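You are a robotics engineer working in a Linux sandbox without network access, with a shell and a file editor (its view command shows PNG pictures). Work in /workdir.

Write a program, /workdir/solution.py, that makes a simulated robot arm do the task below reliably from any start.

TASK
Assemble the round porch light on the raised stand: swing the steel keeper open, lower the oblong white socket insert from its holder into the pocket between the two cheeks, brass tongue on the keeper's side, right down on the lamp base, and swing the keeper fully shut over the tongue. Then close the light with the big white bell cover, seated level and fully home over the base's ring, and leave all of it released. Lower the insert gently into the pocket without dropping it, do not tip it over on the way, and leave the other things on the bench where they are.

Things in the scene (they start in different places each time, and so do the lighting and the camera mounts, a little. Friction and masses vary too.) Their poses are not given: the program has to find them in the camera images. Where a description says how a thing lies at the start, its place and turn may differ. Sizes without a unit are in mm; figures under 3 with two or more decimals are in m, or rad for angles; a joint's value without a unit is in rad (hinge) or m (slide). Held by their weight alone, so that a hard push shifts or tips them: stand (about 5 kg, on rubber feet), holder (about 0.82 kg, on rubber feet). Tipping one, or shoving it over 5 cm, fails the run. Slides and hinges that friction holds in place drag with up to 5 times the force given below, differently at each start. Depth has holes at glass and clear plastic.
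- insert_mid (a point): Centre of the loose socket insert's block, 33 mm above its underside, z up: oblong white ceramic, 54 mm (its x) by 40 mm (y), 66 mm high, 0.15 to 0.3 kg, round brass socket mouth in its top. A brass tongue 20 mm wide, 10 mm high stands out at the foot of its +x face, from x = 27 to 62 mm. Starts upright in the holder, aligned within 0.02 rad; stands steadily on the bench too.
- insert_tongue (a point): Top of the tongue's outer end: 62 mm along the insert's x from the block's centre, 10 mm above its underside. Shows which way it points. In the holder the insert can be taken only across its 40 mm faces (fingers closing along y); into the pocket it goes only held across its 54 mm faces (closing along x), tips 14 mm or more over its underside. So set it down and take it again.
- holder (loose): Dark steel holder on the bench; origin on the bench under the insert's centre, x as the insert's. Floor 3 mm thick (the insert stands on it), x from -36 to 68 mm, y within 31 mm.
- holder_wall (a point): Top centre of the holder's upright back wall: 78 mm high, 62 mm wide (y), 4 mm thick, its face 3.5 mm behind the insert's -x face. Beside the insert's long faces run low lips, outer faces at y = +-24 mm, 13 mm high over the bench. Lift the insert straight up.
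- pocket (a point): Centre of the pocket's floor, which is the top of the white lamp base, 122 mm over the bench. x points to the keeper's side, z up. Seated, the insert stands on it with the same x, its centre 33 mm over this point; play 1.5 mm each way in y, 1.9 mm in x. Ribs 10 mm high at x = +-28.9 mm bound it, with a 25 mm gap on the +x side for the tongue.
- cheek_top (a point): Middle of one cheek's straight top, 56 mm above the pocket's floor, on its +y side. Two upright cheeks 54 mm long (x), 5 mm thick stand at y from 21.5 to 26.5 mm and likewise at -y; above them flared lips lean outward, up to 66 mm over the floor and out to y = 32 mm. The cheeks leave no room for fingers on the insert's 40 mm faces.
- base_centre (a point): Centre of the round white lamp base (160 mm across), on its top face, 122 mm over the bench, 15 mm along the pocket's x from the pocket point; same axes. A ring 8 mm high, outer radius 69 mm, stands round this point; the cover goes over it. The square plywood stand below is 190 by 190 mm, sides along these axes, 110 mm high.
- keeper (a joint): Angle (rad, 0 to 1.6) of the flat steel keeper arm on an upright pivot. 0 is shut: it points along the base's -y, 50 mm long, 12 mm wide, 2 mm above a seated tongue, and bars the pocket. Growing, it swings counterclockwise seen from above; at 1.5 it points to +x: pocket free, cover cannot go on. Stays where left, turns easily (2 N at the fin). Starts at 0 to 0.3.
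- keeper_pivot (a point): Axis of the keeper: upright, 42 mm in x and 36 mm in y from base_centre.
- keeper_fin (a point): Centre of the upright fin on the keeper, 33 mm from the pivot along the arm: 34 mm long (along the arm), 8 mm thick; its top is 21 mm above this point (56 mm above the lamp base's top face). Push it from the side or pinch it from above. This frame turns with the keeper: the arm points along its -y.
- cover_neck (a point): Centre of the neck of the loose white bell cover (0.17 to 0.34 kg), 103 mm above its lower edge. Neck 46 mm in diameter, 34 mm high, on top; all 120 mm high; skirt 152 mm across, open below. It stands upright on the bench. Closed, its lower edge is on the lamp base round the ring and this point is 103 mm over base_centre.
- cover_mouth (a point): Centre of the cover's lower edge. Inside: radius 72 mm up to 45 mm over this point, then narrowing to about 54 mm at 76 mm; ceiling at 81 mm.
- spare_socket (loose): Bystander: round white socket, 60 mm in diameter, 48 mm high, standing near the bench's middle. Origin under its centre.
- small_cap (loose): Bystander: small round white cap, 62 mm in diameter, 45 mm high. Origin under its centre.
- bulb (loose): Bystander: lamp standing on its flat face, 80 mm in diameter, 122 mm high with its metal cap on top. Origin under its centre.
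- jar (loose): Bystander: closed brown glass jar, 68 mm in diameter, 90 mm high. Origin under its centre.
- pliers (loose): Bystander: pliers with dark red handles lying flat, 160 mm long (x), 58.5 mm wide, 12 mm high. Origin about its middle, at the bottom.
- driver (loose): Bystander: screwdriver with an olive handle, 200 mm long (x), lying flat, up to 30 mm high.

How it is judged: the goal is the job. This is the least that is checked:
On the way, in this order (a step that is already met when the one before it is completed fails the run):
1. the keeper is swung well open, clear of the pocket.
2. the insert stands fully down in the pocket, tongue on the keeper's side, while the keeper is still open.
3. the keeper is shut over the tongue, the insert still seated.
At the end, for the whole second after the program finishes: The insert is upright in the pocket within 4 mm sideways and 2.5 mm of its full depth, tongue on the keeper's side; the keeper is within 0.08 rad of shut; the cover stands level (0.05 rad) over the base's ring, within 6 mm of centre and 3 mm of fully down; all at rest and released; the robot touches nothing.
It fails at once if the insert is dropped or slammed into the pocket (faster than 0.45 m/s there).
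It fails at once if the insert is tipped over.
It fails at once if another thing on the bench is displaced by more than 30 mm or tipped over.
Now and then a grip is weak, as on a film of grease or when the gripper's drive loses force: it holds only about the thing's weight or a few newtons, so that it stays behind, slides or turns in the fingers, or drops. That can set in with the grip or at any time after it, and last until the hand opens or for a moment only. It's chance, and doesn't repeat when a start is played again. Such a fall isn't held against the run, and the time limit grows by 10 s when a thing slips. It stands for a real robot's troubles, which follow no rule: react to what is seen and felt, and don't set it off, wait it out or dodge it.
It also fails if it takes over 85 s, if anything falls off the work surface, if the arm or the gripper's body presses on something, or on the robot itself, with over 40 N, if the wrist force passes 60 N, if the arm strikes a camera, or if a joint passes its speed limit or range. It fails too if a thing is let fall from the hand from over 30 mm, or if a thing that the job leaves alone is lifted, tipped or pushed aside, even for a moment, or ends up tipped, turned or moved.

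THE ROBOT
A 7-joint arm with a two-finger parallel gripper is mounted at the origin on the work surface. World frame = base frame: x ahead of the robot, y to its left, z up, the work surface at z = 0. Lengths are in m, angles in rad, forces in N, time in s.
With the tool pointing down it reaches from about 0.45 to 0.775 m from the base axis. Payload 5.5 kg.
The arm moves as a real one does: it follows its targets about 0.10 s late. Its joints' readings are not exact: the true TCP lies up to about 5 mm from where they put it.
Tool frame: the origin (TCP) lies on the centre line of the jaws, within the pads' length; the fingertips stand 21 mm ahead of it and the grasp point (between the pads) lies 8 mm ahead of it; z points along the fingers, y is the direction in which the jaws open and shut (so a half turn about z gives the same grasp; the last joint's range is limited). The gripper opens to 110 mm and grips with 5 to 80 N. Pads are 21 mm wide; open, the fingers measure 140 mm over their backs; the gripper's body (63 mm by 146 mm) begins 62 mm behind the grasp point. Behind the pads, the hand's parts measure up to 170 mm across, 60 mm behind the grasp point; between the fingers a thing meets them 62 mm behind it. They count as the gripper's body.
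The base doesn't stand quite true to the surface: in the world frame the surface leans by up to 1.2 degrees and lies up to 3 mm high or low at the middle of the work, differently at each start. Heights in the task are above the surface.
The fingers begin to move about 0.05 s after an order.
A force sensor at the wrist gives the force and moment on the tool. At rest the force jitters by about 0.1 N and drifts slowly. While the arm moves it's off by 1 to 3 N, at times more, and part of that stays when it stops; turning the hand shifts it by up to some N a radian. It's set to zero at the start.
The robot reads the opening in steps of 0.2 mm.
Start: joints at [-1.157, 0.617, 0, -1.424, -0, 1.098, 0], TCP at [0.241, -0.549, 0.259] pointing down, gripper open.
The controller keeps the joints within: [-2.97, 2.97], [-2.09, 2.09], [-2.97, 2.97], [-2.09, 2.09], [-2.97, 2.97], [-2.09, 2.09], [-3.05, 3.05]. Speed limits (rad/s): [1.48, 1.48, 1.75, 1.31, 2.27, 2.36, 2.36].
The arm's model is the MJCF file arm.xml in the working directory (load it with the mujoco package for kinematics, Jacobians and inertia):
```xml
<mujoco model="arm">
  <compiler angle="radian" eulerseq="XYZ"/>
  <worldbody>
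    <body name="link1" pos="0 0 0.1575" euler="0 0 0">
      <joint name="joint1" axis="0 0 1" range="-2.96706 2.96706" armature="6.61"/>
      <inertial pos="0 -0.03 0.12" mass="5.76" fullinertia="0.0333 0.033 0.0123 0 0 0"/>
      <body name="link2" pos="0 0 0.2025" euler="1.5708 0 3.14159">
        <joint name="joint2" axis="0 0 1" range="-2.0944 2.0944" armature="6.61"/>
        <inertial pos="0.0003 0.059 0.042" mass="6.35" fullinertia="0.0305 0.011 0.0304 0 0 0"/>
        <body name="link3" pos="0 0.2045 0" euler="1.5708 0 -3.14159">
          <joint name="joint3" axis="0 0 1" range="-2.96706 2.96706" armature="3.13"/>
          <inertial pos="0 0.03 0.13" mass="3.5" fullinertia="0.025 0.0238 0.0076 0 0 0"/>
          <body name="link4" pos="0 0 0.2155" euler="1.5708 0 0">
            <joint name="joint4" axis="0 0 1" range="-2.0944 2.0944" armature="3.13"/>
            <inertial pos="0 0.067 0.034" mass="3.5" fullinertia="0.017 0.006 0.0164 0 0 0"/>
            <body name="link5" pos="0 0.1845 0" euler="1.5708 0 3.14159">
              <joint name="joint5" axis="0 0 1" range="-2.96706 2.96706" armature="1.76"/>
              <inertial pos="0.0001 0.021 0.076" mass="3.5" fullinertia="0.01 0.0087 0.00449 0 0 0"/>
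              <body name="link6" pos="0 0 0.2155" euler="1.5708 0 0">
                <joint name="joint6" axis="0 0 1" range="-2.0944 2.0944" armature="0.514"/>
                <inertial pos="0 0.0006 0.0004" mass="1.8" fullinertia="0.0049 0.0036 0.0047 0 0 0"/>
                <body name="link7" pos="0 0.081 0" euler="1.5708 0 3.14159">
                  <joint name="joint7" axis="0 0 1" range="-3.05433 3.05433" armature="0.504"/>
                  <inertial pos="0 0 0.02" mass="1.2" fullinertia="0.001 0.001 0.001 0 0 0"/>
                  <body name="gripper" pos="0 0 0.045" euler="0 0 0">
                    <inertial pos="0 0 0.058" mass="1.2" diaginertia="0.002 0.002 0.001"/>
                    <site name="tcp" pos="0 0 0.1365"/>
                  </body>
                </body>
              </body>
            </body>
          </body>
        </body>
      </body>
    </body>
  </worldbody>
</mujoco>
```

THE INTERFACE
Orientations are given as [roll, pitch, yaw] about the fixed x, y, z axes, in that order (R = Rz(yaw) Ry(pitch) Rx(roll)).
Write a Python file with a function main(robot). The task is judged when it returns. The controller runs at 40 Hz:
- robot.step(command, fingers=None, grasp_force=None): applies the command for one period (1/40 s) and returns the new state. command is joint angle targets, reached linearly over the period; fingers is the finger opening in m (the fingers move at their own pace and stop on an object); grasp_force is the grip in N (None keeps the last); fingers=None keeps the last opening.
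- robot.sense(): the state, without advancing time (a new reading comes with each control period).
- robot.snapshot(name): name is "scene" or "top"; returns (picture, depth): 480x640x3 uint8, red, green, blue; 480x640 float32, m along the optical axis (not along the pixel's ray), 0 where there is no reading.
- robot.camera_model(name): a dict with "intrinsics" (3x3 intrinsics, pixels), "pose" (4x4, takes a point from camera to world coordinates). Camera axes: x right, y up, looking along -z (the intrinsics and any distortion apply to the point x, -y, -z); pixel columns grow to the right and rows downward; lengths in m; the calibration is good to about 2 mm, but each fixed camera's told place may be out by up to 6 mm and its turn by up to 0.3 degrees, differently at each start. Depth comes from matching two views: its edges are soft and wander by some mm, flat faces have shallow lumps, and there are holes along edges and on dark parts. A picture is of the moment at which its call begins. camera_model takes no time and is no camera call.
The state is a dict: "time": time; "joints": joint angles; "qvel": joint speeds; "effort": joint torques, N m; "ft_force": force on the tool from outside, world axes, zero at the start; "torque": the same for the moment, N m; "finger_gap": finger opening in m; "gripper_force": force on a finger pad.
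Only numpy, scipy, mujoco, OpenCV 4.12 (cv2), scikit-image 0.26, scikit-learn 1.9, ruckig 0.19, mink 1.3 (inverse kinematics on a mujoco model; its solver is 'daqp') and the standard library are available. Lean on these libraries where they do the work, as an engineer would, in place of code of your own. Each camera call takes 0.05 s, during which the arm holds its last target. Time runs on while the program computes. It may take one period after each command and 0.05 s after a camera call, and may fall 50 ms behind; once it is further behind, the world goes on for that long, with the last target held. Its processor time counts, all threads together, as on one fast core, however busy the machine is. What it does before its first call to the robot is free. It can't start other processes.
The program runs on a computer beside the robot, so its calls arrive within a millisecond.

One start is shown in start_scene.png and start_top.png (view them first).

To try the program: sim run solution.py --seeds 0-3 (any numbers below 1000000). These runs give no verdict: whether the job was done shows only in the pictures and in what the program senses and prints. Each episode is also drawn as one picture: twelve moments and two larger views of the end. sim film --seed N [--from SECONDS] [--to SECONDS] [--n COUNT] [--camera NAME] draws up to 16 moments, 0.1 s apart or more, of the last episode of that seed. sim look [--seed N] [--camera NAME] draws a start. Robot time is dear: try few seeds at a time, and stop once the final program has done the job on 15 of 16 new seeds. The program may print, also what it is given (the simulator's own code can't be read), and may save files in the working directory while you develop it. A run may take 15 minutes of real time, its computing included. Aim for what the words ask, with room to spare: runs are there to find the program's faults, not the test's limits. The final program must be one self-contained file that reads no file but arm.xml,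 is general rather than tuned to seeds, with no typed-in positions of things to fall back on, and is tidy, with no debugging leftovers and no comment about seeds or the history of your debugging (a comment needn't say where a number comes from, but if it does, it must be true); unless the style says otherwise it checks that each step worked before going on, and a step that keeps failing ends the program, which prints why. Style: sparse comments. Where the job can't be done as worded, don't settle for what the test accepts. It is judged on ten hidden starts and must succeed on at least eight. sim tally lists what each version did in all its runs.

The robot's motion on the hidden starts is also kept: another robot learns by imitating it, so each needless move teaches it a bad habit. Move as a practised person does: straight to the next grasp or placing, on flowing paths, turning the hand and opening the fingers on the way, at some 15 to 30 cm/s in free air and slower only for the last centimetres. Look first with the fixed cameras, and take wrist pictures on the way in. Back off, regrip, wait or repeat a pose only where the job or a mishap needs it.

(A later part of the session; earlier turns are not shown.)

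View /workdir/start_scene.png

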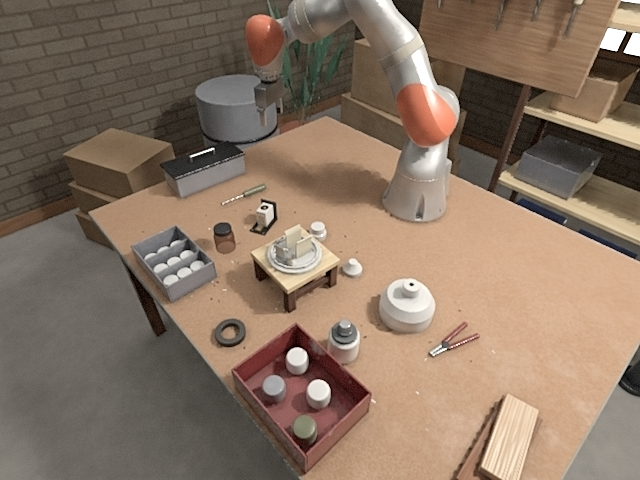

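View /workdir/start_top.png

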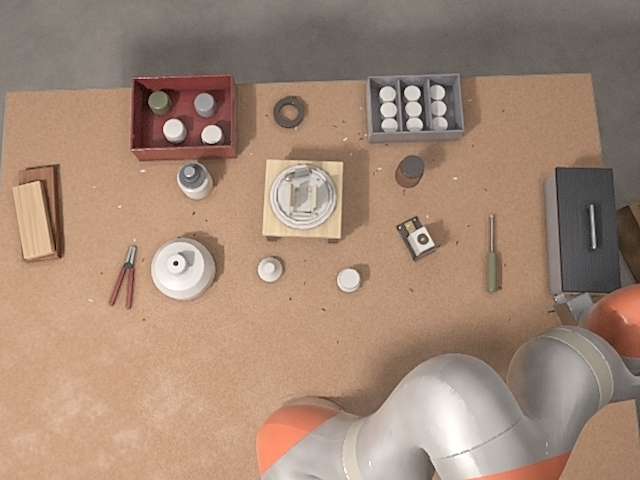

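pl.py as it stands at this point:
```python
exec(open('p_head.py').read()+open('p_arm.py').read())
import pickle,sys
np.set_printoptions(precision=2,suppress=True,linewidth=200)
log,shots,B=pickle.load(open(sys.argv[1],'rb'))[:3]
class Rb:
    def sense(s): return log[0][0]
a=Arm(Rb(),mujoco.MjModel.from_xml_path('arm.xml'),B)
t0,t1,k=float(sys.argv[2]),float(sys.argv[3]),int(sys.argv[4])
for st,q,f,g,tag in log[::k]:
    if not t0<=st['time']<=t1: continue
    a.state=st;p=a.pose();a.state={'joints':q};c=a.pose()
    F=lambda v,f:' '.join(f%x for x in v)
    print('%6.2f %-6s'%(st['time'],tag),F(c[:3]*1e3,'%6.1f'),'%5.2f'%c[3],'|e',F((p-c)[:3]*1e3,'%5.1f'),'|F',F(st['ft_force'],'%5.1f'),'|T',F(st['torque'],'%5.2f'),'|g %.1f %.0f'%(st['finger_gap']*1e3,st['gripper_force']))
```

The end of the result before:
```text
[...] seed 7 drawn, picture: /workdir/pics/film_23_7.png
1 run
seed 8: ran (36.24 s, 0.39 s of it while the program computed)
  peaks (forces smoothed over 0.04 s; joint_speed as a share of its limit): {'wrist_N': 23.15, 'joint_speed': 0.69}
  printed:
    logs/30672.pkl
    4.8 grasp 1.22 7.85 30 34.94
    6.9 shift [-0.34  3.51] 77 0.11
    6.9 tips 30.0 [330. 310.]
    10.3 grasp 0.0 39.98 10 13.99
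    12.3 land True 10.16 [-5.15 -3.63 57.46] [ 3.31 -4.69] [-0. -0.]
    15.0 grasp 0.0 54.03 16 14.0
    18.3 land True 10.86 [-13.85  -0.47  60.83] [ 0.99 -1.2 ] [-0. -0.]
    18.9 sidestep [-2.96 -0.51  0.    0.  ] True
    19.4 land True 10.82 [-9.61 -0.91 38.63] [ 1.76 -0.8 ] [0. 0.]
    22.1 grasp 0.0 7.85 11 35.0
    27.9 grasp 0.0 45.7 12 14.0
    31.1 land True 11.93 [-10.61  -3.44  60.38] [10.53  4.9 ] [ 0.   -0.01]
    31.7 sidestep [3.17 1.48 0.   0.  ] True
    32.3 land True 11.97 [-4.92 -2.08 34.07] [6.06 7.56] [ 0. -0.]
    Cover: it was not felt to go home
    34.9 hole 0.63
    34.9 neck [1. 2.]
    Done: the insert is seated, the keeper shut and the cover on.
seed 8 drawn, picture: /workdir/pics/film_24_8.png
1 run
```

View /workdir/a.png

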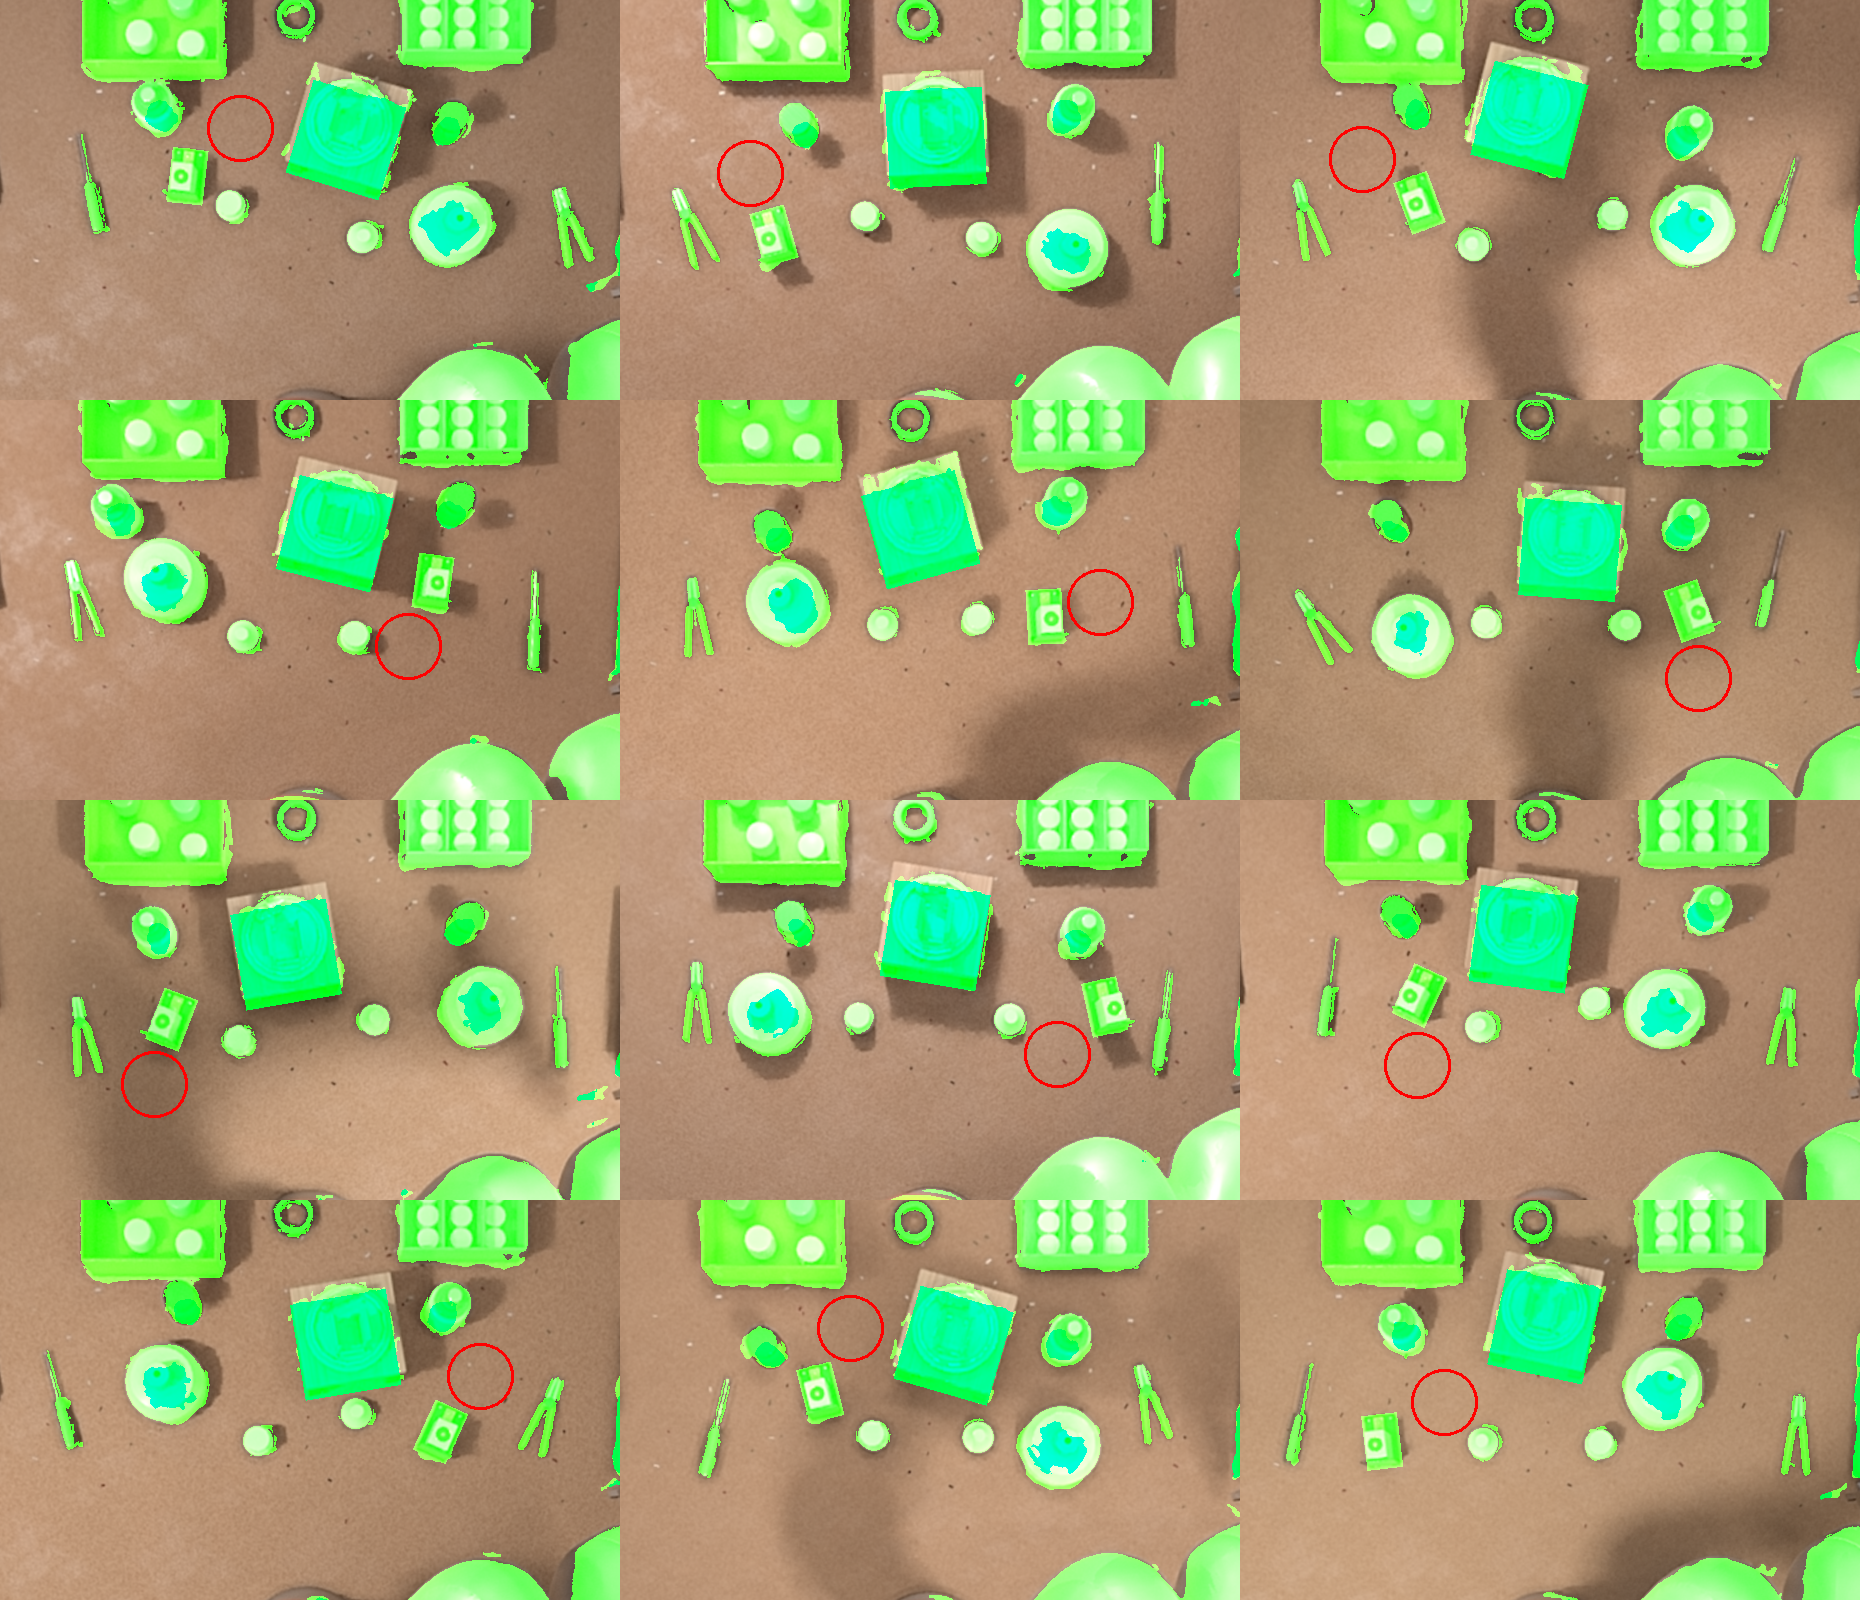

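```bash
cd /workdir; python pl.py logs/21767.pkl 16.2 19 3;  python pl.py logs/98795.pkl 35.2 37.3 2
```

View /workdir/pics/film_23_7.png

View /workdir/pics/film_24_8.png

```text
 16.22 step    472.4 -360.4   33.0  1.80 |e  -0.0   0.0  -0.0 |F  -0.8   0.2   0.0 |T -0.02  0.03 -0.01 |g 56.6 0
 16.29 step    472.4 -360.4   33.0  1.80 |e  -0.0   0.0  -0.0 |F  -0.8   0.4  -0.1 |T -0.02  0.03 -0.01 |g 48.3 0
 16.37 step    472.4 -360.4   33.0  1.80 |e   0.0   0.0   0.0 |F   0.8   2.4   4.1 |T  0.87 -0.05 -0.06 |g 40.7 3
 16.44 step    472.4 -360.4   33.0  1.80 |e  -0.0   0.2   0.0 |F  -1.8   3.9   4.3 |T  0.66  0.26 -0.06 |g 40.0 14
 16.52 step    472.3 -360.3   34.3  1.80 |e  -0.0   0.2  -1.2 |F  -1.2   2.9   0.4 |T  0.54  0.15 -0.05 |g 40.0 14
 16.59 step    472.3 -360.3   39.4  1.80 |e  -0.2   0.2  -5.2 |F  -0.8   0.9  -4.4 |T  0.12  0.06 -0.02 |g 40.0 14
 16.67 step    472.3 -360.3   49.2  1.80 |e  -0.3   0.2 -10.4 |F  -0.3   0.7  -4.7 |T -0.01  0.03 -0.01 |g 40.0 14
 16.74 step    472.3 -360.3   63.4  1.80 |e  -0.2   0.2 -15.7 |F  -0.3   0.3  -5.1 |T -0.02  0.02 -0.01 |g 40.0 14
 16.82 step    472.3 -360.3   82.1  1.80 |e  -0.2   0.2 -21.0 |F  -0.0   0.6  -4.6 |T -0.03  0.03 -0.01 |g 40.0 14
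 16.89 step    472.1 -360.1  102.6  1.79 |e   0.1  -0.1 -23.9 |F  -0.6  -0.4  -4.0 |T -0.03  0.02 -0.01 |g 40.0 14
 16.97 step    469.9 -357.4  119.3  1.78 |e   2.1  -2.6 -21.0 |F   0.2  -0.2  -1.9 |T -0.10 -0.04 -0.00 |g 40.0 14
 17.04 step    465.0 -351.4  130.3  1.76 |e   5.2  -6.3 -14.9 |F   0.5  -1.3  -0.3 |T -0.14 -0.07 -0.01 |g 40.0 14
 17.12 step    457.0 -341.8  136.5  1.72 |e   8.7 -10.5  -9.0 |F   0.8  -1.3  -0.3 |T -0.15 -0.07 -0.01 |g 40.0 14
 17.19 step    446.1 -328.5  138.0  1.67 |e  12.3 -14.8  -3.4 |F   1.2  -1.9   0.3 |T -0.16 -0.08 -0.00 |g 40.0 14
 17.27 step    434.2 -314.1  138.0  1.61 |e  13.9 -16.8  -0.7 |F   0.4  -1.1  -2.0 |T -0.09 -0.02 -0.01 |g 40.0 14
 17.34 step    422.3 -299.6  138.0  1.56 |e  14.2 -17.2  -0.2 |F   0.3  -0.0  -2.2 |T -0.04  0.02 -0.01 |g 40.0 14
 17.42 step    410.8 -285.6  137.6  1.50 |e  14.0 -16.8   0.4 |F  -0.5  -0.1  -2.5 |T -0.02  0.03 -0.01 |g 40.0 14
 17.49 step    401.5 -274.4  133.4  1.46 |e  11.8 -14.2   3.9 |F  -2.3   1.4  -4.0 |T  0.10  0.12 -0.01 |g 40.0 14
 17.57 step    395.4 -267.0  124.4  1.43 |e   8.4 -10.1   9.2 |F  -1.8   1.9  -1.2 |T  0.10  0.13 -0.01 |g 40.0 14
 17.64 step    392.1 -262.9  110.0  1.41 |e   5.2  -6.1  15.4 |F  -1.1   1.5  -0.5 |T  0.09  0.13 -0.01 |g 40.0 14
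 17.72 step    391.3 -262.0   92.7  1.41 |e   2.0  -2.3  19.3 |F  -1.3   1.8  -1.3 |T  0.09  0.11 -0.01 |g 40.0 14
 17.79 step    391.3 -262.0   79.3  1.41 |e   0.5  -0.5  16.9 |F  -0.7   1.5  -4.3 |T  0.02  0.06 -0.00 |g 40.0 14
 17.87 step    391.3 -262.0   70.2  1.41 |e   0.1  -0.0  12.2 |F  -0.5   0.4  -5.6 |T -0.01  0.04 -0.00 |g 40.0 14
 17.94 step    391.3 -262.0   64.0  1.41 |e  -0.1   0.1   8.4 |F  -0.0   0.8  -4.1 |T -0.02  0.03 -0.00 |g 40.0 14
 18.02 step    391.3 -262.0   58.0  1.41 |e  -0.1   0.1   7.3 |F  -0.2   0.3  -2.3 |T -0.02  0.02 -0.01 |g 40.0 14
 18.09 step    391.3 -262.0   52.0  1.41 |e  -0.1   0.1   7.1 |F  -0.3   0.6  -3.1 |T -0.03  0.03 -0.01 |g 40.0 14
 18.17 step    391.3 -262.0   46.1  1.41 |e  -0.0   0.0   7.1 |F  -0.3   0.7  -2.8 |T -0.02  0.02 -0.01 |g 40.0 14
 18.24 step    391.3 -262.0   42.3  1.41 |e  -0.1   0.0   5.1 |F  -0.3   0.4  -3.2 |T -0.02  0.03 -0.01 |g 40.0 14
 18.32 step    391.3 -262.0   40.9  1.41 |e  -0.1   0.1   2.4 |F  -0.7   0.3  -3.7 |T -0.02  0.03 -0.01 |g 40.0 14
 18.39 step    391.3 -262.0   39.7  1.41 |e  -0.1   0.1   1.6 |F  -0.6   0.3  -2.8 |T -0.03  0.02 -0.00 |g 40.0 14
 18.47 step    391.3 -262.0   38.5  1.41 |e  -0.1   0.1   1.4 |F  -0.6   0.4  -2.7 |T -0.03  0.01 -0.01 |g 40.0 14
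 18.54 step    391.3 -262.0   37.3  1.41 |e  -0.1   0.0   1.4 |F  -0.5   0.4  -2.4 |T -0.03  0.03 -0.01 |g 40.0 14
 18.62 step    391.3 -262.0   36.1  1.41 |e  -0.1   0.0   1.4 |F  -0.3   0.2  -2.8 |T -0.02  0.02 -0.01 |g 40.0 14
 18.69 step    391.3 -262.0   34.9  1.41 |e  -0.1   0.1   1.4 |F   0.3   1.7   8.0 |T  0.11 -0.26  0.00 |g 40.0 14
 18.77 step    391.3 -262.0   36.3  1.41 |e   0.2   0.1  -0.2 |F  -0.4   0.5  -2.8 |T -0.01  0.02 -0.01 |g 40.0 14
 18.84 step    391.3 -262.0   36.3  1.41 |e   0.0   0.0  -0.1 |F  -0.4   0.2   0.1 |T -0.02  0.02 -0.00 |g 49.0 0
 18.92 step    391.3 -262.0   36.3  1.41 |e  -0.0  -0.0  -0.0 |F  -0.4   0.3   0.2 |T -0.03  0.03 -0.00 |g 75.4 0
 18.99 step    391.3 -262.0   36.3  1.41 |e   0.0  -0.0   0.0 |F  -0.6   0.4  -0.1 |T -0.02  0.02 -0.01 |g 88.5 0
 35.23 lower   597.9  -43.1  227.1 -0.07 |e  -0.1   0.0   1.3 |F   0.3  -0.1  -3.0 |T  0.01 -0.04  0.00 |g 45.7 14
 35.28 lower   597.9  -43.1  226.3 -0.07 |e  -0.1   0.0   1.3 |F  -0.0  -0.0  -2.8 |T -0.00 -0.03  0.01 |g 45.7 14
 35.33 lower   597.9  -43.1  225.5 -0.07 |e  -0.1   0.0   1.3 |F   0.0  -0.2  -2.9 |T  0.00 -0.03  0.00 |g 45.7 14
 35.38 lower   597.9  -43.1  224.7 -0.07 |e  -0.1  -0.0   1.3 |F   0.3  -0.1  -2.8 |T -0.03 -0.04  0.01 |g 45.7 14
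 35.43 lower   597.9  -43.1  223.9 -0.07 |e  -0.0  -0.1   1.4 |F   0.1  -3.1   7.2 |T -0.47  0.39  0.07 |g 45.7 14
 35.48 lower   597.9  -43.1  225.3 -0.07 |e   0.1  -0.2  -0.3 |F   0.6  -3.4   5.7 |T -0.45  0.25  0.04 |g 45.7 14
 35.53 seat    597.9  -43.1  225.7 -0.07 |e   0.0  -0.1  -0.5 |F   0.2  -0.4   0.9 |T  0.10  0.17  0.01 |g 45.7 14
 35.58 seat    597.9  -43.1  226.1 -0.07 |e  -0.0  -0.0  -0.7 |F   0.4   0.5  -2.1 |T  0.20  0.05 -0.03 |g 45.7 14
 35.63 seat    597.9  -43.1  226.3 -0.07 |e  -0.1   0.0  -0.6 |F   0.3  -0.2  -2.5 |T  0.03 -0.01 -0.00 |g 45.7 14
 35.68 seat    597.9  -43.1  226.3 -0.07 |e  -0.1   0.0  -0.3 |F   0.1  -0.3  -2.9 |T -0.01 -0.04  0.00 |g 45.7 14
 35.73 seat    597.9  -43.1  226.3 -0.07 |e  -0.1   0.0  -0.2 |F   0.4  -0.1  -2.6 |T  0.00 -0.03  0.01 |g 45.7 14
 35.78 seat    597.8  -42.9  226.3 -0.07 |e   0.0  -0.2  -0.1 |F   0.4  -0.4  -3.1 |T -0.01 -0.04  0.00 |g 45.7 14
 35.83 seat    597.7  -42.6  226.3 -0.07 |e   0.1  -0.3  -0.1 |F   0.1  -0.5  -2.9 |T -0.01 -0.03  0.00 |g 45.7 14
 35.88 seat    597.5  -42.4  226.3 -0.07 |e   0.1  -0.4  -0.1 |F   0.3  -0.3  -3.0 |T -0.01 -0.04  0.00 |g 45.7 14
 35.93 seat    597.4  -42.1  226.3 -0.07 |e   0.2  -0.5  -0.1 |F   0.2  -0.4  -3.2 |T  0.01 -0.04  0.00 |g 45.7 14
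 35.98 seat    597.1  -41.6  226.3 -0.07 |e   0.3  -0.7  -0.1 |F   0.1  -0.2  -3.2 |T -0.01 -0.04  0.00 |g 45.7 14
 36.03 seat    596.9  -41.2  226.3 -0.07 |e   0.3  -0.8  -0.1 |F   0.2   0.0  -3.2 |T -0.00 -0.04  0.00 |g 45.7 14
 36.08 seat    596.7  -40.8  226.3 -0.07 |e   0.3  -0.7  -0.1 |F   0.0   0.0  -3.0 |T  0.00 -0.03  0.01 |g 45.7 14
 36.13 seat    596.5  -40.5  226.3 -0.07 |e   0.2  -0.6  -0.1 |F   0.0   0.1  -2.9 |T  0.01 -0.03  0.00 |g 45.7 14
 36.18 seat    596.4  -40.3  226.3 -0.07 |e   0.2  -0.4  -0.1 |F  -0.0   0.0  -2.9 |T  0.01 -0.03  0.00 |g 45.7 14
 36.23 seat    596.3  -40.1  226.3 -0.07 |e   0.1  -0.4  -0.1 |F   0.2  -0.0  -2.8 |T -0.00 -0.03  0.00 |g 45.7 14
 36.28 seat    596.3  -40.0  226.3 -0.07 |e   0.1  -0.3  -0.1 |F  -0.0  -0.3  -3.2 |T  0.01 -0.03  0.00 |g 45.7 14
 36.33 lower   596.3  -40.0  226.1 -0.07 |e  -0.0  -0.1   0.1 |F   0.1   0.2  -3.2 |T  0.01 -0.02 -0.00 |g 45.7 14
 36.38 lower   596.3  -40.0  225.7 -0.07 |e  -0.0  -0.0   0.4 |F   0.1  -0.3  -2.8 |T  0.00 -0.03  0.00 |g 45.7 14
 36.43 lower   596.3  -40.0  225.2 -0.07 |e  -0.1  -0.0   0.6 |F   0.2  -0.1  -2.8 |T -0.00 -0.03  0.01 |g 45.7 14
 36.48 lower   596.3  -40.0  224.5 -0.07 |e  -0.0  -0.0   1.0 |F  -0.6  -1.3   1.2 |T -0.19 -0.05 -0.00 |g 45.7 14
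 36.53 lower   596.3  -40.0  223.7 -0.07 |e   0.1  -0.1   1.4 |F   0.7  -1.8   1.6 |T -0.16 -0.23 -0.03 |g 45.7 14
 36.58 lower   596.3  -40.0  222.9 -0.07 |e   0.1  -0.1   1.5 |F  -0.4  -1.4   2.5 |T -0.11 -0.14 -0.02 |g 45.7 14
 36.63 lower   596.2  -40.0  222.1 -0.07 |e   0.1  -0.1   1.5 |F   0.1  -1.8   2.5 |T -0.15 -0.15 -0.03 |g 45.7 14
 36.68 lower   596.2  -40.0  221.3 -0.07 |e   0.1  -0.0   1.5 |F   1.5   1.4  -2.4 |T  0.45 -0.45 -0.01 |g 45.7 14
 36.73 lower   596.3  -40.0  220.5 -0.07 |e   0.1   0.1   1.4 |F   1.6   1.5  -2.4 |T  0.46 -0.50 -0.01 |g 45.7 14
 36.78 lower   596.3  -40.0  219.7 -0.07 |e   0.1   0.1   1.4 |F   1.5   1.3  -2.2 |T  0.44 -0.47 -0.01 |g 45.7 14
 36.83 lower   596.3  -40.0  218.9 -0.07 |e   0.1   0.1   1.4 |F   1.6   1.2  -2.3 |T  0.44 -0.48 -0.02 |g 45.7 14
 36.88 lower   596.3  -40.0  218.1 -0.07 |e   0.1   0.2   1.5 |F   1.8   5.9   6.2 |T  1.21 -0.46 -0.08 |g 45.7 14
 36.93 lower   596.3  -40.0  219.6 -0.07 |e   0.3   0.5  -0.3 |F   2.0   6.9   5.8 |T  1.27 -0.43 -0.18 |g 45.7 14
 36.98 releas  596.3  -40.0  219.6 -0.07 |e   0.2   0.4  -0.1 |F   2.4   4.1  -0.9 |T  0.87 -0.58 -0.13 |g 45.7 14
 37.03 releas  596.3  -40.0  219.6 -0.07 |e   0.1   0.1  -0.0 |F   0.1  -0.4   0.2 |T -0.03 -0.02  0.00 |g 54.7 0
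 37.08 releas  596.3  -40.0  219.6 -0.07 |e   0.0   0.0  -0.0 |F   0.1  -0.2   0.1 |T -0.02 -0.03  0.00 |g 65.9 0
 37.13 put_co  596.3  -40.0  220.1 -0.07 |e   0.0  -0.0  -0.5 |F   0.3  -0.1  -0.2 |T -0.02 -0.03  0.00 |g 70.0 0
 37.18 put_co  596.3  -40.0  222.0 -0.07 |e  -0.0   0.0  -2.2 |F   0.3  -0.2  -0.8 |T -0.01 -0.03 -0.00 |g 71.2 0
 37.23 put_co  596.3  -40.0  226.0 -0.07 |e  -0.1   0.0  -5.1 |F   0.2  -0.3  -1.5 |T -0.01 -0.02 -0.01 |g 71.6 0
 37.28 put_co  596.3  -40.0  232.0 -0.07 |e  -0.1   0.0  -8.5 |F   0.1  -0.5  -2.0 |T -0.01 -0.03  0.00 |g 71.9 0
```

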